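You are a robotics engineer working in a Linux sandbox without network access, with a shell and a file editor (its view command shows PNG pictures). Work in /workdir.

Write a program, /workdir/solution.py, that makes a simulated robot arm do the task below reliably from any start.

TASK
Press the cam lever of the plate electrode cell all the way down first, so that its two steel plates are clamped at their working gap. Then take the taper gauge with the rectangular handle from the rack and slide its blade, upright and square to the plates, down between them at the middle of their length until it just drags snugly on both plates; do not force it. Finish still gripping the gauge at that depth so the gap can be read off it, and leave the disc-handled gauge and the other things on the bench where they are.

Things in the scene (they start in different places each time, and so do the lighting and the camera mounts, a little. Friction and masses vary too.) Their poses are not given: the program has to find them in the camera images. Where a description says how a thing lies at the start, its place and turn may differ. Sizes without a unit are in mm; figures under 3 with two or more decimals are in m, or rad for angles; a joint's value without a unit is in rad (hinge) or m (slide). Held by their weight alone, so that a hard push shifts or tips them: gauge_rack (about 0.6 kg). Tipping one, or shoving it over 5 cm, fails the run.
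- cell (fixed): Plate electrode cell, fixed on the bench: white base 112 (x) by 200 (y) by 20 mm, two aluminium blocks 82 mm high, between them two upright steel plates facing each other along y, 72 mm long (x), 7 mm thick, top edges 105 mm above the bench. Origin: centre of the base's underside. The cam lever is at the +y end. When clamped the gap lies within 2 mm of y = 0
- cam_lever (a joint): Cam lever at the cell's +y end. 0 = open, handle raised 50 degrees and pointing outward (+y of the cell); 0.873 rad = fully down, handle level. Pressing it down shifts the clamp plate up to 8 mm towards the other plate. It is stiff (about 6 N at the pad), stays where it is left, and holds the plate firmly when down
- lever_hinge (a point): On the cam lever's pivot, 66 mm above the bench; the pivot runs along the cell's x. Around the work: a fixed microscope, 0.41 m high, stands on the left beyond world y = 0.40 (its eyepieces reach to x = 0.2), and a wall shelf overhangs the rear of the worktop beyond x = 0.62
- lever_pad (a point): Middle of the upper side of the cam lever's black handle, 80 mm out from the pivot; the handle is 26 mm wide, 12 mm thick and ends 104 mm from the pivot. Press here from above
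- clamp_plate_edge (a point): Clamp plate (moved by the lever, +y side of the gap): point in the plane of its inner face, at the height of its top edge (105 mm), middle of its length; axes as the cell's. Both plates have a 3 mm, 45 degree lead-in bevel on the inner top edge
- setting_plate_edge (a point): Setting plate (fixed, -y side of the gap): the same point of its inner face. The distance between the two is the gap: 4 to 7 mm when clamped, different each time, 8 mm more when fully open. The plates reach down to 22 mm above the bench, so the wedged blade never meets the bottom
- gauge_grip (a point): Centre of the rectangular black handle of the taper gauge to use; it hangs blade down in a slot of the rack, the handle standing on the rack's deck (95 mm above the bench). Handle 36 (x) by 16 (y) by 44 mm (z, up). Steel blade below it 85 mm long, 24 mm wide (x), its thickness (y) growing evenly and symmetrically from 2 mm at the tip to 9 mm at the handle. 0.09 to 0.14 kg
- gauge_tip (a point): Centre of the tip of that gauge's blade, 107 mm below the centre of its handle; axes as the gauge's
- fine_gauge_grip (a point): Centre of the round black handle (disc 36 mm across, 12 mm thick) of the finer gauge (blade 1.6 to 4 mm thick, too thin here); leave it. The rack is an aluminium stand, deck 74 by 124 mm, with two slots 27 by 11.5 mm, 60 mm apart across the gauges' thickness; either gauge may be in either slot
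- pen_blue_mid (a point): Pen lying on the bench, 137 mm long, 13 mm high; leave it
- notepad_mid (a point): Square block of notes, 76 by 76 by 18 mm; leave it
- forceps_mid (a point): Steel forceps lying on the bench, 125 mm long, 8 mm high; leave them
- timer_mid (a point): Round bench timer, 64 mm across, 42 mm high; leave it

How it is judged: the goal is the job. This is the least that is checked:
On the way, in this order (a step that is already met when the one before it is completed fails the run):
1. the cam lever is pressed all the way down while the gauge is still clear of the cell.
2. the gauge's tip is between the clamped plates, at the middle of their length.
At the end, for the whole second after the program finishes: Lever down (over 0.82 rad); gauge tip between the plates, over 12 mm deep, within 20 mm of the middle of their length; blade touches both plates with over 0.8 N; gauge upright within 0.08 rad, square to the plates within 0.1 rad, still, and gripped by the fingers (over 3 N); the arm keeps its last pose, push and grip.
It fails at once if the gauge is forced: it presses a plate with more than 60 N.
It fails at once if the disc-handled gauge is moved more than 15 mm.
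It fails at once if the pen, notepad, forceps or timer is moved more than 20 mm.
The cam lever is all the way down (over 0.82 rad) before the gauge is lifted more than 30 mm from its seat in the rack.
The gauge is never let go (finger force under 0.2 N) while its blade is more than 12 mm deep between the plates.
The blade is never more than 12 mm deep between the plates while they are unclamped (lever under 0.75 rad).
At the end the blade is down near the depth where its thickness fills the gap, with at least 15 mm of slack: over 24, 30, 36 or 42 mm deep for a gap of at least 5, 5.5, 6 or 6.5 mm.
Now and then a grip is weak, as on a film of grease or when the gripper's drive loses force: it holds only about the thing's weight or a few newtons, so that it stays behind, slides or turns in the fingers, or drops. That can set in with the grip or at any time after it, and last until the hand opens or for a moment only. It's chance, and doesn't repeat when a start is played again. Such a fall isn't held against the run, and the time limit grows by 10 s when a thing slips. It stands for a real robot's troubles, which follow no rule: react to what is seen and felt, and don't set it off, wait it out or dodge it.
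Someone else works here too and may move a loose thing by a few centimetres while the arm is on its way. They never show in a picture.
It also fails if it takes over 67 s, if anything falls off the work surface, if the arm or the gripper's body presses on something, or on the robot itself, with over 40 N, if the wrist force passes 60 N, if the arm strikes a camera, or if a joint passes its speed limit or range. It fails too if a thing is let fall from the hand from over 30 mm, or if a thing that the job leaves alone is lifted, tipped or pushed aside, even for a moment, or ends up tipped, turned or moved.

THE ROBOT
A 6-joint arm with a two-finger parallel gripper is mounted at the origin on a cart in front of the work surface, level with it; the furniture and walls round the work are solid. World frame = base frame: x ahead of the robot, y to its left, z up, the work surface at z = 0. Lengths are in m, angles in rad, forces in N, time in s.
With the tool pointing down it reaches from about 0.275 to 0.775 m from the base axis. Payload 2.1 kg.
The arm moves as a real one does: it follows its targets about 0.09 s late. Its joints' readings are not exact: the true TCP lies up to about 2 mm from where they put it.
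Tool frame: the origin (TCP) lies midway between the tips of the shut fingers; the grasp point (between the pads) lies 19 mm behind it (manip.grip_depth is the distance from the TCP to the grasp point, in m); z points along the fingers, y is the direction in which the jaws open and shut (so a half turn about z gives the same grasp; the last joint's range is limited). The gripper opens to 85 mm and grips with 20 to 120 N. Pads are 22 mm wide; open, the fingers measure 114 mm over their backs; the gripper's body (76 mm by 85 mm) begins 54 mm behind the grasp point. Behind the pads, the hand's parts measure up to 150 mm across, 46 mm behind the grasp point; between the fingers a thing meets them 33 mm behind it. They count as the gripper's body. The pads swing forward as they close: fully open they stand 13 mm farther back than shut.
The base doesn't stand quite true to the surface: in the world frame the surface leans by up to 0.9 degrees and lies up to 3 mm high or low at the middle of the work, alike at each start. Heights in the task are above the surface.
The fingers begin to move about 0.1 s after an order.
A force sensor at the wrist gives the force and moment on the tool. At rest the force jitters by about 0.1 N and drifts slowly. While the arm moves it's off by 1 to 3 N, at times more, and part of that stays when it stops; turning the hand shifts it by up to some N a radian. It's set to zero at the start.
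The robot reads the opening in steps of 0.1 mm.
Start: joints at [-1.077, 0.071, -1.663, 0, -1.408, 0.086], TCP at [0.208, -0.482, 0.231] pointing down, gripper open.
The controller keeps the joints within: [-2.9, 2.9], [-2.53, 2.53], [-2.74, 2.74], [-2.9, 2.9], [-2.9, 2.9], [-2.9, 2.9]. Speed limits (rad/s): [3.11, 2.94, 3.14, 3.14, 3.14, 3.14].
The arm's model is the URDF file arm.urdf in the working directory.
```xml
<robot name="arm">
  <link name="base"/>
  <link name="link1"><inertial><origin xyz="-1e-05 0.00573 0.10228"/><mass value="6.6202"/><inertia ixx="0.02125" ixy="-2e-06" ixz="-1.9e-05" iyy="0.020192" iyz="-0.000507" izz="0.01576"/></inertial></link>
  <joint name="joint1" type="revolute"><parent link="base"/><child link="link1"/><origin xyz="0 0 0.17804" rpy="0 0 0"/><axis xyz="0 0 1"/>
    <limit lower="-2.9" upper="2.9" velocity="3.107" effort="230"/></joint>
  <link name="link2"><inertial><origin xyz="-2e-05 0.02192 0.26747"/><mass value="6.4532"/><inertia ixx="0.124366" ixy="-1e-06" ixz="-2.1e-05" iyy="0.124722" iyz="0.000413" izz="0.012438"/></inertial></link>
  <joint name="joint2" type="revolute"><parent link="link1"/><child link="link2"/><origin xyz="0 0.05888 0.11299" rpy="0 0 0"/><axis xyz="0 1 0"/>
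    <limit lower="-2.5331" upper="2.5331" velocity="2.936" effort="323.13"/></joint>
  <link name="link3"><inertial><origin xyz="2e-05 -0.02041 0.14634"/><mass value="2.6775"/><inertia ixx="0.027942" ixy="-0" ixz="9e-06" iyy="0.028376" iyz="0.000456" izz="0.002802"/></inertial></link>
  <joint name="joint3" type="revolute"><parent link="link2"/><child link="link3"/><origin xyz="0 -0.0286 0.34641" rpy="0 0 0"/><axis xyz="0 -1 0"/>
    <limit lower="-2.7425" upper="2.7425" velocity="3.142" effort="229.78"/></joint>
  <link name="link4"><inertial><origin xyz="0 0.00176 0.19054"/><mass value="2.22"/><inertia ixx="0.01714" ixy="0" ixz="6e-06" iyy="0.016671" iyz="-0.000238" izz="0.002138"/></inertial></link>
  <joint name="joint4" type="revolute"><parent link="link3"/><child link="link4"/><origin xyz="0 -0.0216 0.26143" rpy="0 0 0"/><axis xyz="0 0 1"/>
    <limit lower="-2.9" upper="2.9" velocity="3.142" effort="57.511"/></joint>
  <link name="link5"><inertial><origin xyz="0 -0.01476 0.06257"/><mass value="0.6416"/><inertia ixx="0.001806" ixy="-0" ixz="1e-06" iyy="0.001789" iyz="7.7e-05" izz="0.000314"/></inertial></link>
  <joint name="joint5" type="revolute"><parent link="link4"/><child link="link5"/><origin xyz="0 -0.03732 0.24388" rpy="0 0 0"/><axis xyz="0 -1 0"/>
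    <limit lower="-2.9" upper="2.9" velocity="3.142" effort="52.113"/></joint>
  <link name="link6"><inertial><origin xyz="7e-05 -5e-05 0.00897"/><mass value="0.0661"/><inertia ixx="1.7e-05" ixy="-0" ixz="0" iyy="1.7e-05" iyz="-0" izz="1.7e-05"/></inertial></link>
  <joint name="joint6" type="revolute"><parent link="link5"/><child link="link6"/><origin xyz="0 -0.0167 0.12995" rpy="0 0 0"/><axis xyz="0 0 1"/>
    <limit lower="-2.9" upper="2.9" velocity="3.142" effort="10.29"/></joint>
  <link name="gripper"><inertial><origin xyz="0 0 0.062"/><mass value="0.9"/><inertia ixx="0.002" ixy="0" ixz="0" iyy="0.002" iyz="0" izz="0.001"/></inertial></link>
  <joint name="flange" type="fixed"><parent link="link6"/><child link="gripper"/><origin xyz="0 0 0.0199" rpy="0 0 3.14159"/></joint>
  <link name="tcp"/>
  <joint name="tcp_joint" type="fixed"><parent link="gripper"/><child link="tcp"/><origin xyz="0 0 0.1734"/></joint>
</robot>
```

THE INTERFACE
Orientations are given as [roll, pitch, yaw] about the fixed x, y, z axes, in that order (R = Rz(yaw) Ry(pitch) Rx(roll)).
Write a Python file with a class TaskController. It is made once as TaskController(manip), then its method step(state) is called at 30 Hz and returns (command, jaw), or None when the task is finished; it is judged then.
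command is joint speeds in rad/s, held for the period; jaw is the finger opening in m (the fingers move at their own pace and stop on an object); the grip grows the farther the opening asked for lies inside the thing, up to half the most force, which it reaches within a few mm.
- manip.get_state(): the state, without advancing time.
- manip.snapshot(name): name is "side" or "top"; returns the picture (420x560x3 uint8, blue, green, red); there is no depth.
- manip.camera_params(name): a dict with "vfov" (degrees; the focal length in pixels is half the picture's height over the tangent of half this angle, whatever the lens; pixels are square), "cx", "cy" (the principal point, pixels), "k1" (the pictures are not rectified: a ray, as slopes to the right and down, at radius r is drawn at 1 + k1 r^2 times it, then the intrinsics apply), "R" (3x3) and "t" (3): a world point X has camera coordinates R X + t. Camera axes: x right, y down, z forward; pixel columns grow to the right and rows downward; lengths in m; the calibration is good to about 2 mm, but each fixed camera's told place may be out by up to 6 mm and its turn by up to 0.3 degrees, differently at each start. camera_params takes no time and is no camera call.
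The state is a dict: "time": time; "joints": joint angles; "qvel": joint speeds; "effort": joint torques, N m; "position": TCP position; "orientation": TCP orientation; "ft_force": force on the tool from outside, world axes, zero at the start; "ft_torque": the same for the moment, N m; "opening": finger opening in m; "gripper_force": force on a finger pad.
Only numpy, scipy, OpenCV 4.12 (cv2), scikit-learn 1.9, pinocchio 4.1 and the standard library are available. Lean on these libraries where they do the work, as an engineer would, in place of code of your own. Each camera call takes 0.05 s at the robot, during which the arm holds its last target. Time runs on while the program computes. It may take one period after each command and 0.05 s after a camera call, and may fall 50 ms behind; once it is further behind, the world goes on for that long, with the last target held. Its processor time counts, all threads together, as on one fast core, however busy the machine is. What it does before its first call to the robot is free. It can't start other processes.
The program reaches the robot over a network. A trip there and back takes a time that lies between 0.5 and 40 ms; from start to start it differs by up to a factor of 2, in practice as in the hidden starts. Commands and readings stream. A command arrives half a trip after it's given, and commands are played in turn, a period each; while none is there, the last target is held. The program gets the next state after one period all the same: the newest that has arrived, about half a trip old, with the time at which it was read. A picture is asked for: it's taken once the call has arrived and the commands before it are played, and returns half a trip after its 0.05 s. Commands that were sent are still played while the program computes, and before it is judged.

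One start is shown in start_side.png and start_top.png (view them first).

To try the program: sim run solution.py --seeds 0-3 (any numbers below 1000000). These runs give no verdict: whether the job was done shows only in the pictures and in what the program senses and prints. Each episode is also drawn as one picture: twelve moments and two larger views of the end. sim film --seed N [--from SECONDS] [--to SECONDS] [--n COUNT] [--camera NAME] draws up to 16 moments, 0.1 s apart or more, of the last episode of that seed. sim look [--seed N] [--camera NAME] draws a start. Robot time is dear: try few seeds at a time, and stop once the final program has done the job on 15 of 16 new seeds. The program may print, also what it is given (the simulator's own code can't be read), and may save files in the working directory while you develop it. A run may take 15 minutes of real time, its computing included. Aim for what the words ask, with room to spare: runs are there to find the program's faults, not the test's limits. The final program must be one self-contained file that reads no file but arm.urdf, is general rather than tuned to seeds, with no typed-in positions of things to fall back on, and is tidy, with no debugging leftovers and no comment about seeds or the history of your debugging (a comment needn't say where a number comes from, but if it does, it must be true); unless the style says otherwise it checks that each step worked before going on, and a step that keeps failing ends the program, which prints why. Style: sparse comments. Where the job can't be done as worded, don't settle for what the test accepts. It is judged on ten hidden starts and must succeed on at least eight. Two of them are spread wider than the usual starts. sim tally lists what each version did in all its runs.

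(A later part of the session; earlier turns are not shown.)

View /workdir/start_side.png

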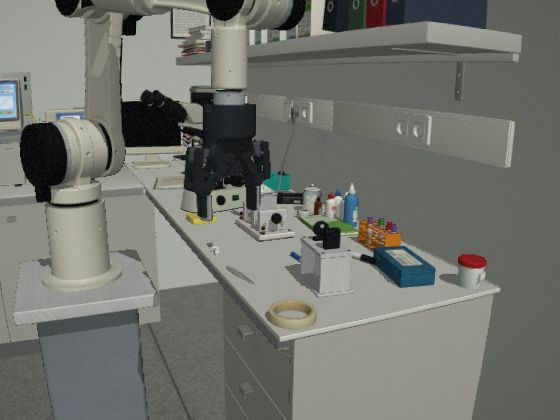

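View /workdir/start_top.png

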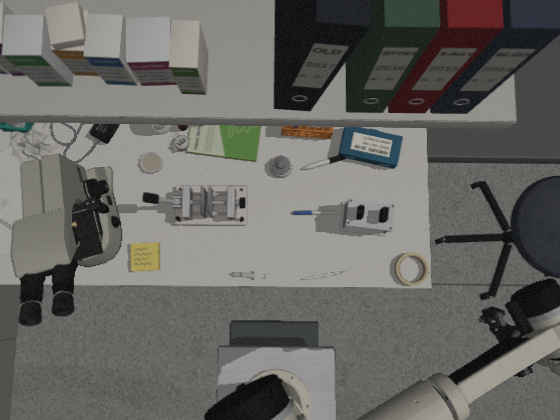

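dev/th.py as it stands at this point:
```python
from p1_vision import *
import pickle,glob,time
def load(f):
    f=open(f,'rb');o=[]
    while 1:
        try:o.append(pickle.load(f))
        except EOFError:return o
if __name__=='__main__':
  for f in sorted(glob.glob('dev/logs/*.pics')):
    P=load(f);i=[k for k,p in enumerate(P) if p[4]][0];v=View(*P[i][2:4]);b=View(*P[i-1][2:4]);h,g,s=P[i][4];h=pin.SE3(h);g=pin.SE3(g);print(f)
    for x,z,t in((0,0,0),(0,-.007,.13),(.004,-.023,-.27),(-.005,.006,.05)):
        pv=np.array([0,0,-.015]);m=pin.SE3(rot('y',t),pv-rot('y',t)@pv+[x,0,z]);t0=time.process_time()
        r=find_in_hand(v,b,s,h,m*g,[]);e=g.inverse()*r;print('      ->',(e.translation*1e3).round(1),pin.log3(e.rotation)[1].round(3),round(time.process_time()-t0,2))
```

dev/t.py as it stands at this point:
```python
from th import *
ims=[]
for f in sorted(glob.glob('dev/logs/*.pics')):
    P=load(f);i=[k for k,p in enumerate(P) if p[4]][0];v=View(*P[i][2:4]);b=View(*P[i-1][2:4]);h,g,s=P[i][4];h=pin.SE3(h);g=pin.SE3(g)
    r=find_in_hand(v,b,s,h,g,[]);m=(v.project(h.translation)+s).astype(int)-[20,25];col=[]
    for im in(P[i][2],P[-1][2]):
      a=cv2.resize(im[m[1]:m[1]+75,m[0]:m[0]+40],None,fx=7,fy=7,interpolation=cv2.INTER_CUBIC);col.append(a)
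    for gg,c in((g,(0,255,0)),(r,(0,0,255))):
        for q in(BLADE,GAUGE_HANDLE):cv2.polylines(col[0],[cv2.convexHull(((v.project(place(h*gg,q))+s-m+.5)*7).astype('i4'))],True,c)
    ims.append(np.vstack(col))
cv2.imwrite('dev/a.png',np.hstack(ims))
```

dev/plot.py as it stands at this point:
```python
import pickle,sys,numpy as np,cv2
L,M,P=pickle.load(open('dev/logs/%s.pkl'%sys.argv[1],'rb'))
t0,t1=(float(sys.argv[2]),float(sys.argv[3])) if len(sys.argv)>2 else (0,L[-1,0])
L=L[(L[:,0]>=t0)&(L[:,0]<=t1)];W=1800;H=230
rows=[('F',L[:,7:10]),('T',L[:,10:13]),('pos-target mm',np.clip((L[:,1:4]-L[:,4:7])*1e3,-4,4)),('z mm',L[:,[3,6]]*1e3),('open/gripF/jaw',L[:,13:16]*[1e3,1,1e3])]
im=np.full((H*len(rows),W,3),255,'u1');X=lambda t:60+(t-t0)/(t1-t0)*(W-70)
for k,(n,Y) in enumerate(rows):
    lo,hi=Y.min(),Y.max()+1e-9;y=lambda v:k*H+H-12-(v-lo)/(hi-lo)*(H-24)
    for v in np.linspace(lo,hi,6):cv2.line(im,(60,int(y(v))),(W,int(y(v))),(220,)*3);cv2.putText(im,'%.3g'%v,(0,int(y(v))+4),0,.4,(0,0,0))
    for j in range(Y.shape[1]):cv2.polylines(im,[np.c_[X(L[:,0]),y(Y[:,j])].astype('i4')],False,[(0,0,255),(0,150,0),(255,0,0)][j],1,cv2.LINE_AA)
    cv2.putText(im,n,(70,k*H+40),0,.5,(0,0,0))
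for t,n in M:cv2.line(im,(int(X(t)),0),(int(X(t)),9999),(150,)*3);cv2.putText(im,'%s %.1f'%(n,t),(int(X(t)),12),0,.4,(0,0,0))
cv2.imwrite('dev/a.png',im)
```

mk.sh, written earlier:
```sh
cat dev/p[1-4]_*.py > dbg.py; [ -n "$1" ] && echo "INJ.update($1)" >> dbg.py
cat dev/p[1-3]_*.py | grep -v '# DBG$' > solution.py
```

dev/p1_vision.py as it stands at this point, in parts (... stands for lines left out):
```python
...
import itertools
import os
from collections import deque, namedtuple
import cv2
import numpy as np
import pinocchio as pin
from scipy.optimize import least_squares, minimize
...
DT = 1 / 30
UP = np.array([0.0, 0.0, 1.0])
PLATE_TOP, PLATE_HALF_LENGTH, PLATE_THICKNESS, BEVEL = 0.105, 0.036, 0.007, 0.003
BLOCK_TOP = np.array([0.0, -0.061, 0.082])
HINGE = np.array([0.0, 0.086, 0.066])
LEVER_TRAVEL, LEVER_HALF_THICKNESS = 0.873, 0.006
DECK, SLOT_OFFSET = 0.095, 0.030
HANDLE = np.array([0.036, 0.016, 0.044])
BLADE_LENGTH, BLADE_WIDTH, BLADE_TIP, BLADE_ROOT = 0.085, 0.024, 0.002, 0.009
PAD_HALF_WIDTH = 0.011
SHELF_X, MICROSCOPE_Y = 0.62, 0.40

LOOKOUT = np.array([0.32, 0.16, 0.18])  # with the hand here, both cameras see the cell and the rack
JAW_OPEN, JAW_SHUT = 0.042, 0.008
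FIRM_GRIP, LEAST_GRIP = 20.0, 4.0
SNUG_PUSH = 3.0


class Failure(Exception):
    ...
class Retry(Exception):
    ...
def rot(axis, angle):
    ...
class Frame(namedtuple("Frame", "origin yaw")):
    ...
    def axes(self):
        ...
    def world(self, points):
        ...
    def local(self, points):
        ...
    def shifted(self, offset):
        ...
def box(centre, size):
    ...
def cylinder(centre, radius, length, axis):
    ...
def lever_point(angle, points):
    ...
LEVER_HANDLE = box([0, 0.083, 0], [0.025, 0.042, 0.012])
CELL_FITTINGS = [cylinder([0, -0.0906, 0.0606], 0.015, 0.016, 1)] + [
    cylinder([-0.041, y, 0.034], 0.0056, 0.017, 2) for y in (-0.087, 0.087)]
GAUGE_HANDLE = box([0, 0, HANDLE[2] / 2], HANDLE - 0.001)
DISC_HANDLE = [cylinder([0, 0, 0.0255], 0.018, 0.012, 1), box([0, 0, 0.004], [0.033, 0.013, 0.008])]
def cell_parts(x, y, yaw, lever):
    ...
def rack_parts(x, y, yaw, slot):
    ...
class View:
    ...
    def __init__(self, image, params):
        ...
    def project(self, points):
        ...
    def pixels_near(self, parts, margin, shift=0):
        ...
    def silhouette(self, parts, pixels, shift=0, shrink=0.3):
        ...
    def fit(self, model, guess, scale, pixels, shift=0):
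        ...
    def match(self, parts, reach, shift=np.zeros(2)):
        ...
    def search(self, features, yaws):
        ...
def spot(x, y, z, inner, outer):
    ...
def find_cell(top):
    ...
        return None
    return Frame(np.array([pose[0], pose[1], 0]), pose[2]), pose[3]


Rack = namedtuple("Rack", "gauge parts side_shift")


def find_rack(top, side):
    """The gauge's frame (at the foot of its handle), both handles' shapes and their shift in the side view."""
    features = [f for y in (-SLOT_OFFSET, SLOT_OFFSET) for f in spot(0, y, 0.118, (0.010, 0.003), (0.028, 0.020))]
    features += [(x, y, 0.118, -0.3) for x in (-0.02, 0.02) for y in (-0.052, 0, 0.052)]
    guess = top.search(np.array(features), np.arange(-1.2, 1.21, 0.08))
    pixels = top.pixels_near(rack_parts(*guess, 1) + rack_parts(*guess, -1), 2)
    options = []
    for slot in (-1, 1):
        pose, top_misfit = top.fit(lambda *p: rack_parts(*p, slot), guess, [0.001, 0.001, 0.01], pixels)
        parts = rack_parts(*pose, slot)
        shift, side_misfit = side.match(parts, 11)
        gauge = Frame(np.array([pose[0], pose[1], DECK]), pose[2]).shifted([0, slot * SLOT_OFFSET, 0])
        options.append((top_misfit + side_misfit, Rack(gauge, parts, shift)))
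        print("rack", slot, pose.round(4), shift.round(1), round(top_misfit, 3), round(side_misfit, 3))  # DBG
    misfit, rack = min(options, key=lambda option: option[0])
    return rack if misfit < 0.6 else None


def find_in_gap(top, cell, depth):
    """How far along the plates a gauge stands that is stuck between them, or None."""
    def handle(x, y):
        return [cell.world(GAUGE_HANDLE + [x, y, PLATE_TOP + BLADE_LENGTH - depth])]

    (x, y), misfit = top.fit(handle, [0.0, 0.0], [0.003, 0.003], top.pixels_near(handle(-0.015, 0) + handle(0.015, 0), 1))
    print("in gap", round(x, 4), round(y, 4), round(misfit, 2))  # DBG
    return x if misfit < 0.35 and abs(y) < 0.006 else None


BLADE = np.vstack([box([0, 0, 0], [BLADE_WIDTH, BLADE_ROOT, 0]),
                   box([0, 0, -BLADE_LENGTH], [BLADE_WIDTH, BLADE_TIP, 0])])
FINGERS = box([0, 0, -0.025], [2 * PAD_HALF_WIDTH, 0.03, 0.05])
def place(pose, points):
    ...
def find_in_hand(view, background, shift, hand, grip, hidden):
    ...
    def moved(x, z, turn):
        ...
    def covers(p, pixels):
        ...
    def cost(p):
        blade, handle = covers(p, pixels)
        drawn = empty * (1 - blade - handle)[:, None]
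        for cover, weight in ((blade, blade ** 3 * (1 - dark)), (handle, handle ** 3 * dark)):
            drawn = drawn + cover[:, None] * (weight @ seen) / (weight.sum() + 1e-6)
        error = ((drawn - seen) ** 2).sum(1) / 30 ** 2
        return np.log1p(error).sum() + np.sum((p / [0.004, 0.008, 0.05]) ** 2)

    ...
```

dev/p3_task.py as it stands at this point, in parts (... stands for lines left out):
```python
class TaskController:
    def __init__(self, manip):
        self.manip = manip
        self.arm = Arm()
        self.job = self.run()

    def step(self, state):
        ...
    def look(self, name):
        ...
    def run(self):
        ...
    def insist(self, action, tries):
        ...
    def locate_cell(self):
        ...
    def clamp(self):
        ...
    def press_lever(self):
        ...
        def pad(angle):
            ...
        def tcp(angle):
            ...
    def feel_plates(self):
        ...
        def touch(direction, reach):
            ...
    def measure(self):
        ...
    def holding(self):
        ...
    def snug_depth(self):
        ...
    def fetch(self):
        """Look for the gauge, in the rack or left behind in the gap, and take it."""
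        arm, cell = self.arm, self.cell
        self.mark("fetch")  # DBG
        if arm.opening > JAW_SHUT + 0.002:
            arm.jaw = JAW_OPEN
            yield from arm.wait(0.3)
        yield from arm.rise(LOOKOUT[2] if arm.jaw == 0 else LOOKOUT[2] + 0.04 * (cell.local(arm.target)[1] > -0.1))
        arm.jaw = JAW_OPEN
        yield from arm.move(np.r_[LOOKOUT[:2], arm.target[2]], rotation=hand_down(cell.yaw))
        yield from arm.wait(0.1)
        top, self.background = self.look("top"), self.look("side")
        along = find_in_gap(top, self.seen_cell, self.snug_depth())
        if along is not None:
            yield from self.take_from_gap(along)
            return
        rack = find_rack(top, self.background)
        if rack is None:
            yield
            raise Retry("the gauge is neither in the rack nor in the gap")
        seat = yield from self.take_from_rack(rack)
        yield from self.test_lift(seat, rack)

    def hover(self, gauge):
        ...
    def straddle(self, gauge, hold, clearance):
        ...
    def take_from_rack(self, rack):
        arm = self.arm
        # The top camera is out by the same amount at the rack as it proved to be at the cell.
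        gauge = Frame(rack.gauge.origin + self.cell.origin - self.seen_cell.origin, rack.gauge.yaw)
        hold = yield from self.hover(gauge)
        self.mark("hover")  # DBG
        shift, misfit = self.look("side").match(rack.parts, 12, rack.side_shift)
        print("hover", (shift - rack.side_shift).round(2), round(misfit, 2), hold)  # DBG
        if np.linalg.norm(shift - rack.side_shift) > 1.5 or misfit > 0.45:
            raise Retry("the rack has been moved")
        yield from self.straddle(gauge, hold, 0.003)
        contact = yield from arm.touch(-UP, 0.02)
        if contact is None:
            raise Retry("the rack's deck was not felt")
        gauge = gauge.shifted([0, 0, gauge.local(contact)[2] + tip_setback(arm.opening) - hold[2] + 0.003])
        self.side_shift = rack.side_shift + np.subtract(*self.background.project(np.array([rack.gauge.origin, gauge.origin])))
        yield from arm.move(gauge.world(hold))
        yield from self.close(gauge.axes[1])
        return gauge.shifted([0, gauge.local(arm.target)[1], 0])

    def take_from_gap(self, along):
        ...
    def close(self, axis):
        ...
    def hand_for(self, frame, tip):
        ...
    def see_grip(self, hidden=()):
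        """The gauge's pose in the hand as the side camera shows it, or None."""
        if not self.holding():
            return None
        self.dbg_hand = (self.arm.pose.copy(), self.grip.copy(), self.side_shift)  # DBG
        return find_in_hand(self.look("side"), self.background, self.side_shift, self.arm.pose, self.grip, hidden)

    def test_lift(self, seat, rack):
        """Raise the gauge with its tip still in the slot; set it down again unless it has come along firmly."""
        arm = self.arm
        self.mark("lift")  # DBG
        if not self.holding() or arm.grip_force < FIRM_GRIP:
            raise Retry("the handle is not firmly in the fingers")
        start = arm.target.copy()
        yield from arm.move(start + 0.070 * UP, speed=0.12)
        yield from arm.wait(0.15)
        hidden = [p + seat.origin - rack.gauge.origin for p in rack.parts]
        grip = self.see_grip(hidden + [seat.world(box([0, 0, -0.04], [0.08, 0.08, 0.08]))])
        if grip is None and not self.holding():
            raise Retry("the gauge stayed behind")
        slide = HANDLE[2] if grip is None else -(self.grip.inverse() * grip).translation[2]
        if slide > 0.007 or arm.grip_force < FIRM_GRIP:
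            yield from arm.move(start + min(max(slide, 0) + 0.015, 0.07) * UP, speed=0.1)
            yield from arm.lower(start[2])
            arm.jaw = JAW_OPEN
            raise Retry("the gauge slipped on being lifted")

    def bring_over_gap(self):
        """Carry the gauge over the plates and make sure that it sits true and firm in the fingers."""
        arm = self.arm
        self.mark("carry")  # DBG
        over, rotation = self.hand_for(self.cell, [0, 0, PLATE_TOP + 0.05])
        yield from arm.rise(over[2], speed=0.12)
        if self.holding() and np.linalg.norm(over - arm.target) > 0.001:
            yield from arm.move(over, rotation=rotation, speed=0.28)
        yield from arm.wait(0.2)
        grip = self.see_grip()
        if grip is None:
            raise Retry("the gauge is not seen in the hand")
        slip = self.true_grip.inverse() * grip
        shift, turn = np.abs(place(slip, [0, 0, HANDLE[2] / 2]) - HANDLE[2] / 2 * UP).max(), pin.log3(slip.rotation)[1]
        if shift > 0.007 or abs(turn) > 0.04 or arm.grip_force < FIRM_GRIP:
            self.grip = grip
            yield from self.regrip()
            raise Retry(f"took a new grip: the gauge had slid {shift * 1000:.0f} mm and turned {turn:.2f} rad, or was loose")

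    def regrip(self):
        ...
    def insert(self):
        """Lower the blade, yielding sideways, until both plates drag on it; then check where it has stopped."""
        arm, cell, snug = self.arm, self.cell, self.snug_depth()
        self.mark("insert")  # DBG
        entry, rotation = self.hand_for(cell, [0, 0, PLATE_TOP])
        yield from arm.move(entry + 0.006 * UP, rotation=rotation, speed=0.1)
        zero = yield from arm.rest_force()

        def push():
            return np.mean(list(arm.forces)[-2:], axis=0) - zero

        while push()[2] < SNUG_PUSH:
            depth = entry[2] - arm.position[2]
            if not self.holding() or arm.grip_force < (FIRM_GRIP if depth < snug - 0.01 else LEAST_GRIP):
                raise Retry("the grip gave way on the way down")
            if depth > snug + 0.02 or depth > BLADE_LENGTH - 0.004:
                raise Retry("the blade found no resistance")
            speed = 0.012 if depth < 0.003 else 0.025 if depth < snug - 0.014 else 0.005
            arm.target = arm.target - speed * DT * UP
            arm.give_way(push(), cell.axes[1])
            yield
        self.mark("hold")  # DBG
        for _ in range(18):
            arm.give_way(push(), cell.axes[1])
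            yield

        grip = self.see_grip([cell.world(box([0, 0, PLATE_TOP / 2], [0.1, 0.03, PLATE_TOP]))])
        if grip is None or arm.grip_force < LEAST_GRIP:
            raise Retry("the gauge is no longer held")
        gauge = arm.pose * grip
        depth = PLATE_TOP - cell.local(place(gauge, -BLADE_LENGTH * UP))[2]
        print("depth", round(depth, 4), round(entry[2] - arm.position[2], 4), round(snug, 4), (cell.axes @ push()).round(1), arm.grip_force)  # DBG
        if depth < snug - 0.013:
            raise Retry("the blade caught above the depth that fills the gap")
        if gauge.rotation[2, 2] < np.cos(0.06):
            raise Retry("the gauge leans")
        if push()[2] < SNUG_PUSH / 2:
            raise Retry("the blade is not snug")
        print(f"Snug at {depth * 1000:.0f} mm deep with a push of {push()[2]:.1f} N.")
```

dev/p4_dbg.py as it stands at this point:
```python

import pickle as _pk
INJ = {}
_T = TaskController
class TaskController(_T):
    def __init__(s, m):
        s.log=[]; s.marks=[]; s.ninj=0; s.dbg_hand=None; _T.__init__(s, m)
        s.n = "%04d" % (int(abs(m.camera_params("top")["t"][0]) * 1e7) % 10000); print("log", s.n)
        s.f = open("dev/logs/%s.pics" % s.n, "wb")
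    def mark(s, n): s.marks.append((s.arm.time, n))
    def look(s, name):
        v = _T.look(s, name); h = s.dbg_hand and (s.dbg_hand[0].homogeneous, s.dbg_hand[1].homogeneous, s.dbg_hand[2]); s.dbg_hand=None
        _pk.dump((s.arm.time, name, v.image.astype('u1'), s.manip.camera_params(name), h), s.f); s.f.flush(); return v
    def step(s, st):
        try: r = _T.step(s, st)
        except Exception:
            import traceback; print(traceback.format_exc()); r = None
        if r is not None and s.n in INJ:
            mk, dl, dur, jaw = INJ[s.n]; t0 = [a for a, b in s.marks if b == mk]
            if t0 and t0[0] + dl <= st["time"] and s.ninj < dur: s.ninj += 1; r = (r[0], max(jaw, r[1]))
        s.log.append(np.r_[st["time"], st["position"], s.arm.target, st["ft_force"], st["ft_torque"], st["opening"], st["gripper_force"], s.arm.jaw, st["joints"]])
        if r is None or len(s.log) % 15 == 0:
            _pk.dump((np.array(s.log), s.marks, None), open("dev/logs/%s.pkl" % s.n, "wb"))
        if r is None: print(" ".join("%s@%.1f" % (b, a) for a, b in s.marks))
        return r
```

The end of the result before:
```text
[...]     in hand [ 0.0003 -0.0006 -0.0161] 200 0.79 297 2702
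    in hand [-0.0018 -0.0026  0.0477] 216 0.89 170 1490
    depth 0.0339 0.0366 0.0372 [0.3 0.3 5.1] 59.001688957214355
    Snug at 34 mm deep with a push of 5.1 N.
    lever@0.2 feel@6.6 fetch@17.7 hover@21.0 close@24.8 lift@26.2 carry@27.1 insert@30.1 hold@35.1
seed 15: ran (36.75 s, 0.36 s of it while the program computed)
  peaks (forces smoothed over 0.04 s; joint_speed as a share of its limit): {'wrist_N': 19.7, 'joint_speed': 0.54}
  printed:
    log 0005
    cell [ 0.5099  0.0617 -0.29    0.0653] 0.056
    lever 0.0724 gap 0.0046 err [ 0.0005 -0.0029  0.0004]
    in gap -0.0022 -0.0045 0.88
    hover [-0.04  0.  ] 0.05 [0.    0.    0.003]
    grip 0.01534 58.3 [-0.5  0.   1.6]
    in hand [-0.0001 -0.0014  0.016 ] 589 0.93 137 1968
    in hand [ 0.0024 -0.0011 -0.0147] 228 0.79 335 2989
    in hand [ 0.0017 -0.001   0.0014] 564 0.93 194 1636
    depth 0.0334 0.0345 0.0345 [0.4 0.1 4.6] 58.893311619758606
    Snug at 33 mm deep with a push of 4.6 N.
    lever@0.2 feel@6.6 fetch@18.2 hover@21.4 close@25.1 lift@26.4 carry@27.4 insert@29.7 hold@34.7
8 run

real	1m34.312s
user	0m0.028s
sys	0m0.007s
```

```bash
cd /workdir; cat > dev/t.py <<'E'
from th import *
import sys
ims=[]
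for n,k in (('4793',0),('2527',0),('0005',0),('0005',2),('8748',2),('6906',2)):
    P=load('dev/logs/%s.pics'%n);i=[k for k,p in enumerate(P) if p[4]][k];v=View(*P[i][2:4]);h,g,s=P[i][4];h=pin.SE3(h);g=pin.SE3(g)
    m=(v.project(h.translation)+s).astype(int)-[40,35];col=[]
    for im in(P[i][2],P[2][2]):
      a=cv2.resize(im[m[1]:m[1]+100,m[0]:m[0]+80],None,fx=4,fy=4,interpolation=cv2.INTER_CUBIC);col.append(a)
    for q in(BLADE,GAUGE_HANDLE):cv2.polylines(col[0],[cv2.convexHull(((v.project(place(h*g,q))+s-m+.5)*4).astype('i4'))],True,(0,255,0))
    ims.append(np.vstack(col))
cv2.imwrite('dev/b.png',np.hstack(ims))
E
python3 dev/t.py; python3 dev/plot.py 2527 23 34
```

View /workdir/dev/b.png

View /workdir/dev/a.png

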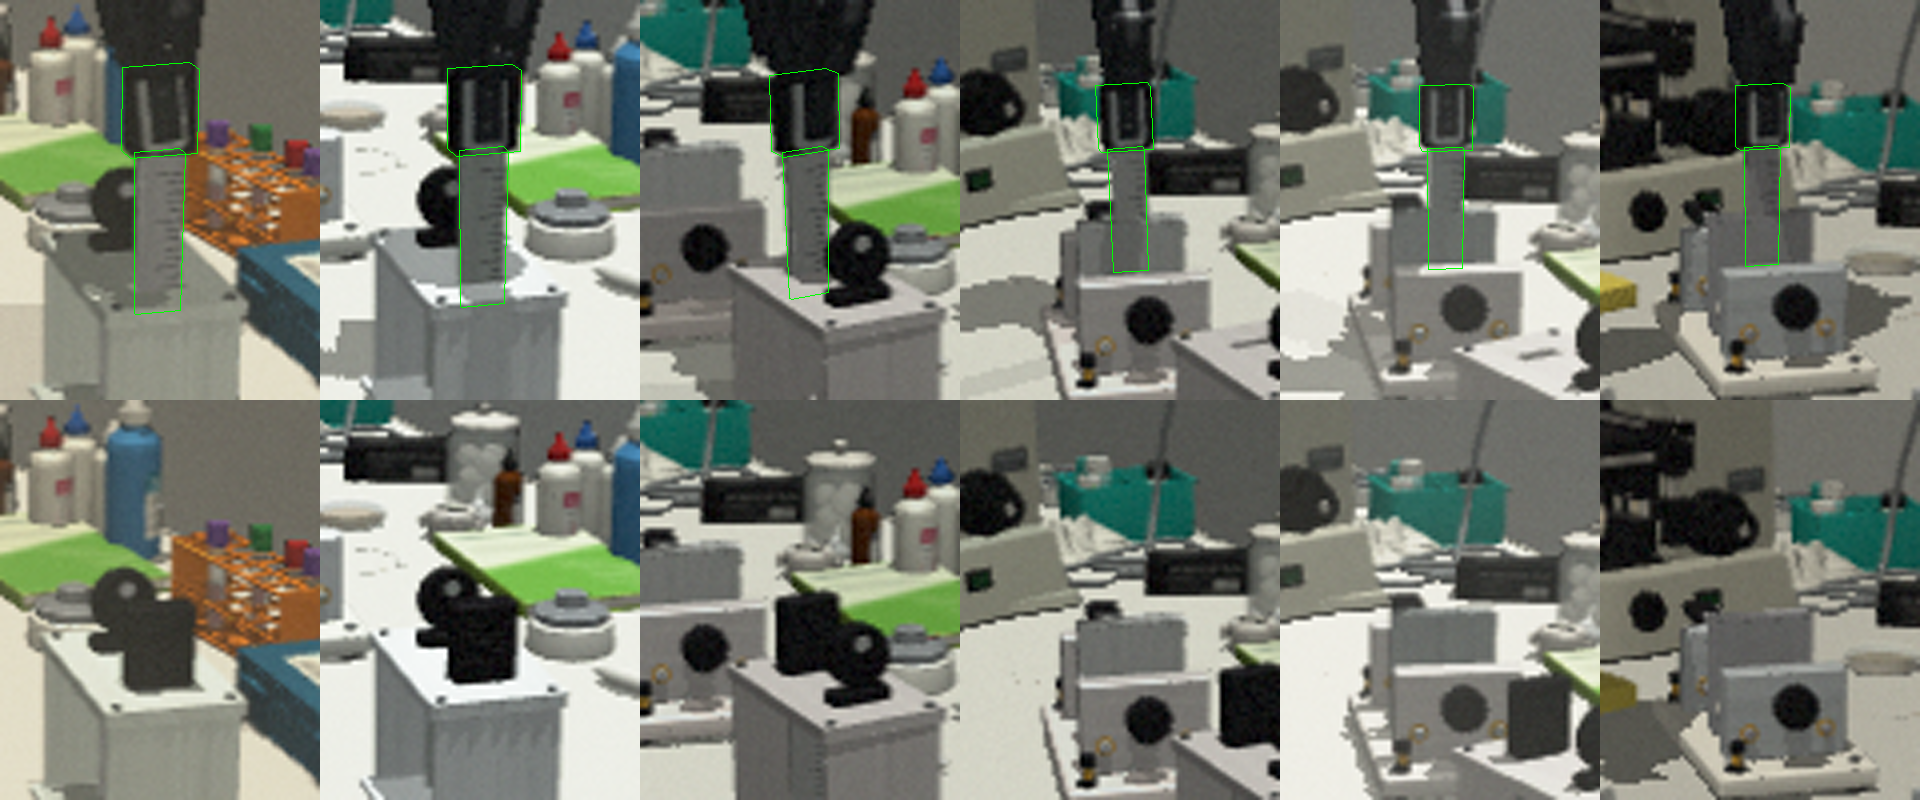

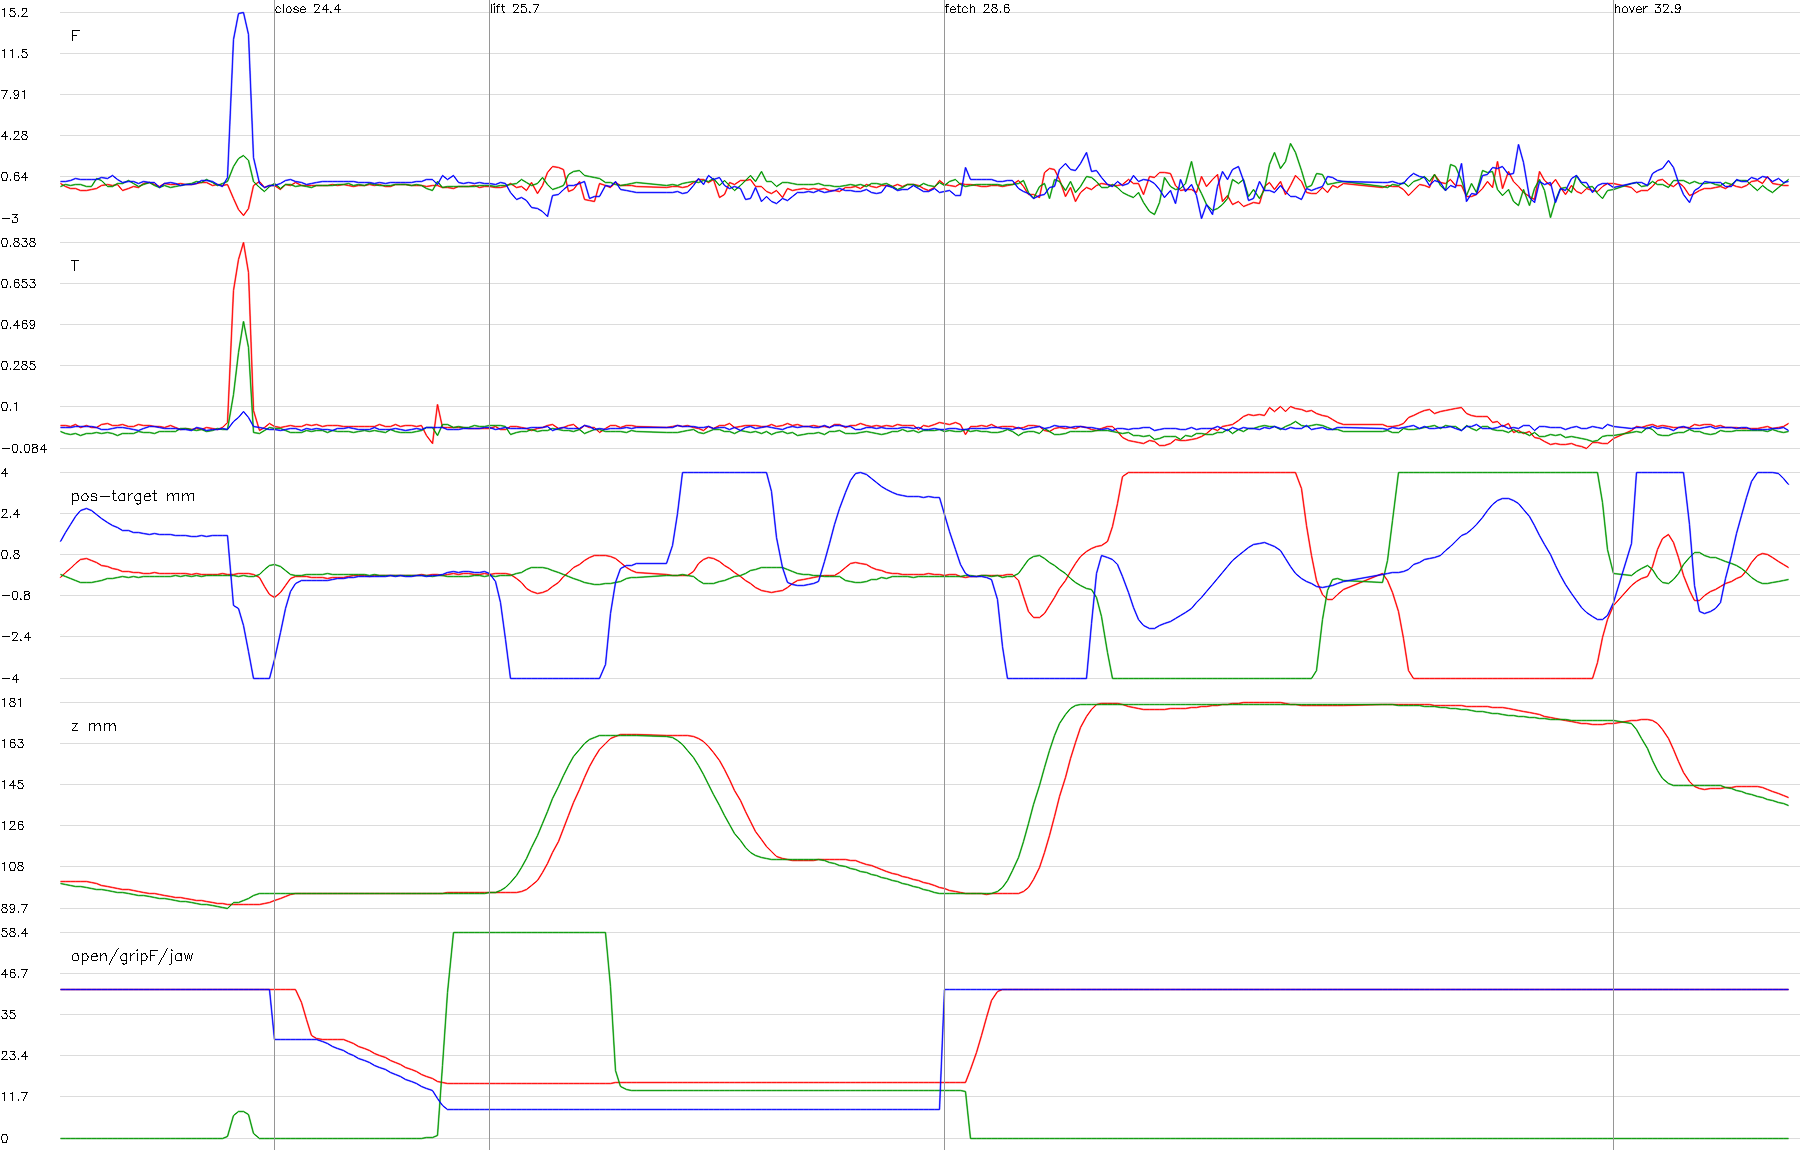

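```bash
cd /workdir; python3 - <<'E'
s=open('dev/p1_vision.py').read()
s=s.replace("np.sum((p / [0.004, 0.008, 0.05]) ** 2)","8 * np.log1p((p / [0.008, 0.015, 0.04]) ** 2).sum()")
open('dev/p1_vision.py','w').write(s)
s=open('dev/p3_task.py').read()
s=s.replace('''        seat = yield from self.take_from_rack(rack)
        yield from self.test_lift(seat, rack)
''','''        yield from self.take_from_rack(rack)
''')
s=s.replace('''        yield from arm.move(gauge.world(hold))
        yield from self.close(gauge.axes[1])
        return gauge.shifted([0, gauge.local(arm.target)[1], 0])
''','''        hidden = [part + gauge.origin - rack.gauge.origin for part in rack.parts]
        hidden.append(gauge.world(box([0, 0, -0.04], [0.08, 0.08, 0.08])))
        for _ in range(3):
            yield from arm.move(gauge.world(hold))
            yield from self.close(gauge.axes[1])
            if not self.holding():
                raise Retry("the fingers did not close on the handle")
            if arm.grip_force > FIRM_GRIP and (yield from self.test_lift(hidden)):
                return
            print(f"{arm.time:.1f} s: the grip is weak; gripping again")
            arm.jaw = JAW_OPEN
            yield from arm.wait(0.3)
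        raise Retry("the grip stays weak")
''')
a=s.index("    def test_lift");b=s.index("    def bring_over_gap")
s=s[:a]+'''    def test_lift(self, hidden):
        """Raise the gauge with its tip still in the slot. If it slips, set it down again and return False."""
        arm, start = self.arm, self.arm.target.copy()
        self.mark("lift")  # DBG
        yield from arm.move(start + 0.07 * UP, speed=0.12)
        yield from arm.wait(0.15)
        grip = self.see_grip(hidden)
        if not self.holding():
            raise Retry("the gauge stayed behind")
        slide = HANDLE[2] if grip is None else max(-(self.grip.inverse() * grip).translation[2], 0)
        if slide < 0.007 and arm.grip_force > FIRM_GRIP:
            return True
        yield from arm.move(start + min(slide + 0.015, 0.07) * UP, speed=0.1)
        yield from arm.lower(start[2])
        if not self.holding():
            raise Retry("the gauge has dropped back")
        return False

'''+s[b:]
s=s.replace('''        if arm.opening > JAW_SHUT + 0.002:
            arm.jaw = JAW_OPEN
            yield from arm.wait(0.3)
        yield from arm.rise(LOOKOUT[2] if arm.jaw == 0 else LOOKOUT[2] + 0.04 * (cell.local(arm.target)[1] > -0.1))
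        arm.jaw = JAW_OPEN
''','''        if arm.jaw > 0:
            arm.jaw = JAW_OPEN
            yield from arm.wait(0.3)
        yield from arm.rise(LOOKOUT[2], speed=0.35)
        arm.jaw = JAW_OPEN
''')
s=s.replace("np.cos(0.06)","np.cos(0.065)")
open('dev/p3_task.py','w').write(s)
s=open('dev/p1_vision.py').read()
s=s.replace("0.16, 0.18])","0.16, 0.22])")
open('dev/p1_vision.py','w').write(s)
E
sh dev/mk.sh '{"5991":("carry",1.2,70,0.0157),"9900":("carry",2.0,4,0.0162),"5058":("insert",2.0,12,0.02),"6415":("lift",0.3,4,0.0162),"1692":("carry",1.0,3,0.0165)}'; time sim run dbg.py --seeds 1-5 | grep -v "drawn\|rack -\?1"
```

```text
seed 1: ran (43.04 s, 0.42 s of it while the program computed)
  peaks (forces smoothed over 0.04 s; joint_speed as a share of its limit): {'wrist_N': 21.76, 'joint_speed': 0.5}
  printed:
    log 5991
    cell [ 0.4692  0.1033 -0.1485  0.0195] 0.064
    lever 0.0727 gap 0.0059 err [ 0.0039 -0.0066  0.0006]
    in gap -0.0017 -0.0028 0.75
    hover [-0.03  0.03] 0.05 [0.00150502 0.         0.00409817]
    grip 0.01534 58.3 [-0.4  0.1  0.8]
    in hand [-0.0001 -0.0011 -0.0041] 112 0.99 158 2274
    in hand [-0.0004 -0.0022 -0.0091] 157 0.91 322 2904
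    grip 0.01534 58.4 [-0.5  0.   1.6]
    34.3 s: took a new grip: the gauge had slid 2 mm and turned 0.01 rad, or was loose
    in hand [ 0.0027 -0.0014 -0.0094] 166 0.93 327 2905
    in hand [ 0.0015 -0.0024  0.0026] 179 0.94 148 1413
    depth 0.0451 0.0476 0.0503 [-0.6  1.5  5. ] 58.99944305419922
    Snug at 45 mm deep with a push of 5.0 N.
    lever@0.2 feel@6.7 fetch@18.2 hover@21.6 close@25.3 lift@26.7 carry@27.6 regrip@30.2 close@33.2 carry@34.3 insert@35.9 hold@41.0
seed 2: ran (42.49 s, 0.33 s of it while the program computed)
  peaks (forces smoothed over 0.04 s; joint_speed as a share of its limit): {'wrist_N': 20.32, 'joint_speed': 0.49}
  printed:
    log 9900
    cell [ 0.4848  0.1139 -0.2451  0.0822] 0.146
    lever 0.0725 gap 0.005 err [-0.0058  0.0002  0.0008]
    in gap -0.0004 -0.0023 0.85
    hover [0.01 0.  ] 0.06 [0.    0.    0.003]
    grip 0.01534 58.3 [-0.3 -0.1  0.3]
    in hand [-0.0001 -0.0001 -0.0029] 115 1.0 128 1963
    29.4 s: the gauge is not seen in the hand
    in gap -0.0075 -0.0012 0.25
    grip 0.015222 58.4 [-1.1 -0.2  0.8]
    in hand [-0.0016  0.0062 -0.0206] 575 0.77 364 2872
    in hand [-0.0016  0.0055 -0.0015] 287 0.52 199 1580
    depth 0.0397 0.0341 0.0399 [ 0.5 -0.2  4.7] 60.70234179496765
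    Snug at 40 mm deep with a push of 4.7 N.
    lever@0.2 feel@6.6 fetch@17.5 hover@20.8 close@24.5 lift@25.8 carry@26.8 fetch@29.4 close@33.6 carry@35.0 insert@36.3 hold@40.5
seed 3: ran (59.49 s, 0.53 s of it while the program computed)
  peaks (forces smoothed over 0.04 s; joint_speed as a share of its limit): {'wrist_N': 19.48, 'joint_speed': 0.49}
  printed:
    log 5058
    cell [0.5048 0.1215 0.1917 0.2133] 0.148
    lever 0.0725 gap 0.0051 err [0.     0.0065 0.001 ]
    in gap -0.0032 -0.0007 0.78
    hover [-0.13 -0.04] 0.07 [0.    0.    0.003]
    grip 0.01534 58.3 [-0.4 -0.1  1.8]
    in hand [-0.0011 -0.0013  0.0003] 166 1.0 125 1522
    in hand [ 0.0001 -0.0008  0.0068] 143 0.99 252 2427
    33.2 s: the grip gave way on the way down
    34.1 s: the gauge is not seen in the hand
    in gap -0.0008 -0.0011 0.35
    grip 0.01534 58.6 [-1.5  1.4  0.7]
    in hand [0.001  0.0034 0.0071] 665 1.0 269 2428
    in hand [ 0.0018 -0.0084  0.0099] 238 0.26 129 1256
    depth 0.0276 0.036 0.0408 [ 0.2 -1.1  4.9] 60.072752237319946
    45.9 s: the blade caught above the depth that fills the gap
    in hand [0.0003 0.0033 0.0058] 678 1.0 266 2393
    in hand [ 0.0019 -0.0106  0.0078] 238 0.2 128 1256
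    52.0 s: the gauge is no longer held
    in hand [0.0005 0.0032 0.005 ] 679 0.99 266 2423
    in hand [ 0.0019 -0.0084  0.0073] 239 0.23 130 1256
    58.1 s: the gauge is no longer held
    Stopped: the gauge is no longer held (5 tries)
    lever@0.2 feel@6.3 fetch@18.7 hover@22.1 close@25.9 lift@27.2 carry@28.2 insert@31.0 carry@33.2 fetch@34.1 close@38.4 carry@39.8 insert@41.0 hold@45.3 carry@45.9 insert@47.1 hold@51.4 carry@52.0 insert@53.2 hold@57.5
seed 4: ran (49.68 s, 0.33 s of it while the program computed)
  peaks (forces smoothed over 0.04 s; joint_speed as a share of its limit): {'wrist_N': 21.11, 'joint_speed': 0.55}
  printed:
    log 6415
    cell [ 0.5022  0.1195 -0.0311  0.2168] 0.04
    lever 0.0728 gap 0.0068 err [0.0049 0.0001 0.0007]
    in gap -0.0 0.0001 0.96
    hover [ 0.02 -0.03] 0.08 [0.    0.    0.003]
    grip 0.01593 11.6 [ 0.5 -1.  -1.1]
    26.7 s: the grip is weak; gripping again
    grip 0.01534 58.2 [-0.6 -0.9  7. ]
    29.5 s: the gauge stayed behind
    in gap 0.0 0.0001 0.97
    hover [-0.04 -0.01] 0.07 [0.    0.    0.003]
    grip 0.01534 58.3 [-0.3 -0.9  1.5]
    in hand [-0.0027 -0.0014  0.0251] 274 1.0 114 1406
    in hand [-0.0014 -0.0037 -0.0043] 164 0.9 279 2661
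    in hand [-0.0015 -0.003  -0.023 ] 229 0.84 83 1114
    depth 0.0566 0.0597 0.0618 [ 0.2 -0.5  4.5] 58.986831307411194
    Snug at 57 mm deep with a push of 4.5 N.
    lever@0.2 feel@6.3 fetch@18.2 hover@21.6 close@25.3 close@27.2 lift@28.6 fetch@29.5 hover@33.4 close@37.1 lift@38.5 carry@39.4 insert@42.1 hold@47.7
seed 5: ran (50.72 s, 0.47 s of it while the program computed)
  peaks (forces smoothed over 0.04 s; joint_speed as a share of its limit): {'wrist_N': 21.37, 'joint_speed': 0.47}
  printed:
    log 1692
    cell [ 0.5308  0.0912 -0.1131 -0.0144] 0.043
    lever 0.0722 gap 0.0061 err [0.0008 0.0012 0.0007]
    in gap -0.0027 -0.0024 0.83
    hover [-0.06 -0.  ] 0.05 [0.    0.    0.003]
    grip 0.015694 30.9 [ 0.  -0.6 -1.3]
    in hand [-0.0011 -0.0021  0.0063] 359 1.0 132 2279
    30.4 s: the gauge is not seen in the hand
    in gap -0.0028 -0.0024 0.83
    hover [-0.02  0.  ] 0.04 [0.    0.    0.003]
    grip 0.01593 6.6 [ 0.1 -0.2 -0.7]
    38.5 s: the grip is weak; gripping again
    grip 0.01534 58.3 [-0.7 -0.   2. ]
    in hand [-0.001  -0.0017  0.0066] 378 0.98 135 2290
    in hand [-0.0018 -0.0025  0.0067] 254 0.97 296 2787
    in hand [-0.001  -0.0024  0.0039] 137 0.95 136 1314
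    depth 0.045 0.0474 0.0522 [-0.2 -0.1  4.7] 58.9573073387146
    Snug at 45 mm deep with a push of 4.7 N.
    lever@0.2 feel@6.8 fetch@18.4 hover@21.9 close@25.5 lift@26.9 carry@27.8 fetch@30.4 hover@33.5 close@37.1 close@39.0 lift@40.4 carry@41.3 insert@43.9 hold@48.7
5 run

real	1m34.365s
user	0m0.026s
sys	0m0.008s
```

```bash
cd /workdir; python3 - <<'E'
s=open('dev/p1_vision.py').read()
s=s.replace("x if misfit < 0.35","x if misfit < 0.5")
open('dev/p1_vision.py','w').write(s)
s=open('dev/p3_task.py').read()
s=s.replace('top, self.background = self.look("top"), self.look("side")','top, side = self.look("top"), self.look("side")')
s=s.replace("find_rack(top, self.background)","find_rack(top, side)")
s=s.replace('''        yield from self.take_from_rack(rack)
''','''        self.background = side
        yield from self.take_from_rack(rack)
''')
s=s.replace('''        along = find_in_gap(top, self.seen_cell, self.snug_depth())
''','''        along = None if self.background is None else find_in_gap(top, self.seen_cell, self.snug_depth())
''')
s=s.replace("        self.job = self.run()","        self.background = None\n        self.job = self.run()")
s=s.replace('''        over, rotation = self.hand_for(self.cell, [0, 0, PLATE_TOP + 0.05])
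''','''        over, rotation = self.hand_for(self.cell, [0, 0, PLATE_TOP + 0.05])
''')
open('dev/p3_task.py','w').write(s)
s=open('dev/p4_dbg.py').read()
s=s.replace("        try: r = _T.step(s, st)","""        real = st["gripper_force"]
        if s.n in INJ and len(INJ[s.n]) > 4 and 0 < s.ninj < 900 and s.arm.jaw < .01: st = dict(st, gripper_force=58.)
        if s.ninj and s.arm.jaw > .02: s.ninj = 1000
        try: r = _T.step(s, st)""").replace("= INJ[s.n];","= INJ[s.n][:4];").replace('st["opening"], st["gripper_force"]','st["opening"], real')
open('dev/p4_dbg.py','w').write(s)
E
sh dev/mk.sh '{"5991":("insert",0.5,800,0.01597,1),"9900":("carry",1.9,2,0.0161),"5058":("insert",2.0,12,0.02),"6415":("carry",1.9,3,0.01605),"1692":("insert",2.0,2,0.0161,1)}'; time sim run dbg.py --seeds 1-5 | grep -v "drawn\|rack -\?1"
```

```text
seed 1: ran (38.01 s, 0.35 s of it while the program computed)
  peaks (forces smoothed over 0.04 s; joint_speed as a share of its limit): {'wrist_N': 21.76, 'joint_speed': 0.5}
  printed:
    log 5991
    cell [ 0.4692  0.1033 -0.1485  0.0195] 0.064
    lever 0.0727 gap 0.0056 err [ 0.0039 -0.0068  0.0006]
    hover [-0.01 -0.  ] 0.05 [0.00150502 0.         0.00409817]
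    grip 0.01534 58.3 [-0.4  0.   0.5]
    in hand [-0.0001 -0.0009 -0.0041] 113 0.99 158 2254
    in hand [-0.0004 -0.0021 -0.0097] 155 0.93 322 2904
    in hand [-0.0004 -0.0038 -0.001 ] 185 0.94 144 1407
    depth 0.0444 0.0481 0.0467 [0.  0.  4.5] 58.0
    Snug at 44 mm deep with a push of 4.5 N.
    lever@0.2 feel@6.7 fetch@18.2 hover@21.6 close@25.3 lift@26.7 carry@27.6 insert@30.2 hold@36.0
seed 2: ran (42.37 s, 0.39 s of it while the program computed)
  peaks (forces smoothed over 0.04 s; joint_speed as a share of its limit): {'wrist_N': 20.29, 'joint_speed': 0.49}
  printed:
    log 9900
    cell [ 0.4848  0.1139 -0.2451  0.0822] 0.146
    lever 0.0725 gap 0.0051 err [-0.0058  0.0002  0.0008]
    hover [ 0.   -0.01] 0.06 [0.    0.    0.003]
    grip 0.01534 58.3 [-0.3 -0.1 -0.1]
    in hand [-0.     -0.0002 -0.0035] 115 1.0 128 1965
    in hand [-0.0009  0.0085  0.0071] 201 0.75 367 2852
    grip 0.01534 58.3 [-0.2  0.   0.5]
    33.6 s: took a new grip: the gauge had slid 9 mm and turned -0.01 rad, or was loose
    in hand [-0.0002 -0.0002  0.0097] 190 0.67 326 2853
    in hand [ 0.0005 -0.0009 -0.0002] 94 0.71 167 1507
    depth 0.039 0.0399 0.0401 [ 0.1 -0.   5.1] 59.12687301635742
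    Snug at 39 mm deep with a push of 5.1 N.
    lever@0.1 feel@6.5 fetch@17.4 hover@20.8 close@24.5 lift@25.8 carry@26.8 regrip@29.4 close@32.5 carry@33.6 insert@35.2 hold@40.3
seed 3: ran (47.51 s, 0.39 s of it while the program computed)
  peaks (forces smoothed over 0.04 s; joint_speed as a share of its limit): {'wrist_N': 19.48, 'joint_speed': 0.49}
  printed:
    log 5058
    cell [0.5048 0.1215 0.1917 0.2133] 0.148
    lever 0.0724 gap 0.0051 err [0.     0.0065 0.001 ]
    hover [-0.13 -0.05] 0.08 [0.    0.    0.003]
    grip 0.01534 58.3 [-0.4 -0.   2. ]
    in hand [-0.0014 -0.0014  0.0033] 167 1.0 126 1522
    in hand [ 0.0001 -0.0008  0.0093] 143 0.98 252 2428
    33.2 s: the grip gave way on the way down
    34.1 s: the gauge is not seen in the hand
    in gap -0.0011 -0.0014 0.34
    grip 0.01534 58.6 [-1.4  1.   1. ]
    in hand [0.0004 0.0025 0.0141] 157 1.0 266 2424
    in hand [0.0017 0.0026 0.009 ] 196 0.89 142 1256
    depth 0.0383 0.0357 0.0408 [ 0.1 -0.7  4.5] 60.02527356147766
    Snug at 38 mm deep with a push of 4.5 N.
    lever@0.2 feel@6.3 fetch@18.7 hover@22.2 close@25.9 lift@27.3 carry@28.2 insert@31.0 carry@33.2 fetch@34.1 close@38.5 carry@39.8 insert@41.2 hold@45.5
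seed 4: ran (43.73 s, 0.39 s of it while the program computed)
  peaks (forces smoothed over 0.04 s; joint_speed as a share of its limit): {'wrist_N': 21.09, 'joint_speed': 0.55}
  printed:
    log 6415
    cell [ 0.5022  0.1195 -0.0311  0.2168] 0.04
    lever 0.0728 gap 0.0068 err [0.0049 0.0001 0.0007]
    hover [ 0.   -0.03] 0.08 [0.    0.    0.003]
    grip 0.01534 58.3 [-0.3 -0.8  1.2]
    in hand [-0.0022 -0.0013  0.0169] 299 0.96 129 1410
    in hand [-0.001   0.0117 -0.0095] 159 0.95 360 2665
    grip 0.01534 58.3 [-0.1 -0.2  0.8]
    34.5 s: took a new grip: the gauge had slid 12 mm and turned 0.01 rad, or was loose
    in hand [-0.0005 -0.0035  0.012 ] 153 0.85 279 2709
    in hand [-0.0004 -0.0034  0.0139] 213 0.89 85 1076
    depth 0.0565 0.0598 0.0618 [ 0.2 -0.4  4.8] 58.967957496643066
    Snug at 56 mm deep with a push of 4.8 N.
    lever@0.2 feel@6.3 fetch@18.2 hover@21.6 close@25.3 lift@26.6 carry@27.6 regrip@30.3 close@33.3 carry@34.5 insert@36.0 hold@41.7
seed 5: ran (35.98 s, 0.33 s of it while the program computed)
  peaks (forces smoothed over 0.04 s; joint_speed as a share of its limit): {'wrist_N': 21.37, 'joint_speed': 0.47}
  printed:
    log 1692
    cell [ 0.5308  0.0912 -0.1131 -0.0144] 0.043
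    lever 0.0722 gap 0.0061 err [0.0008 0.0012 0.0007]
    hover [-0.06 -0.  ] 0.05 [0.    0.    0.003]
    grip 0.01534 58.3 [-0.5 -0.3  1.2]
    in hand [-0.001  -0.0021  0.006 ] 355 1.0 132 2279
    in hand [-0.0019 -0.0025  0.0055] 252 0.97 297 2786
    in hand [-0.0011  0.0068  0.0019] 154 0.95 177 1455
    depth 0.0474 0.0406 0.0522 [-0.7 -0.   8.7] 58.0
    Snug at 47 mm deep with a push of 8.7 N.
    lever@0.2 feel@6.8 fetch@18.4 hover@21.9 close@25.5 lift@26.9 carry@27.8 insert@30.4 hold@33.9
5 run

real	1m15.819s
user	0m0.027s
sys	0m0.004s
```

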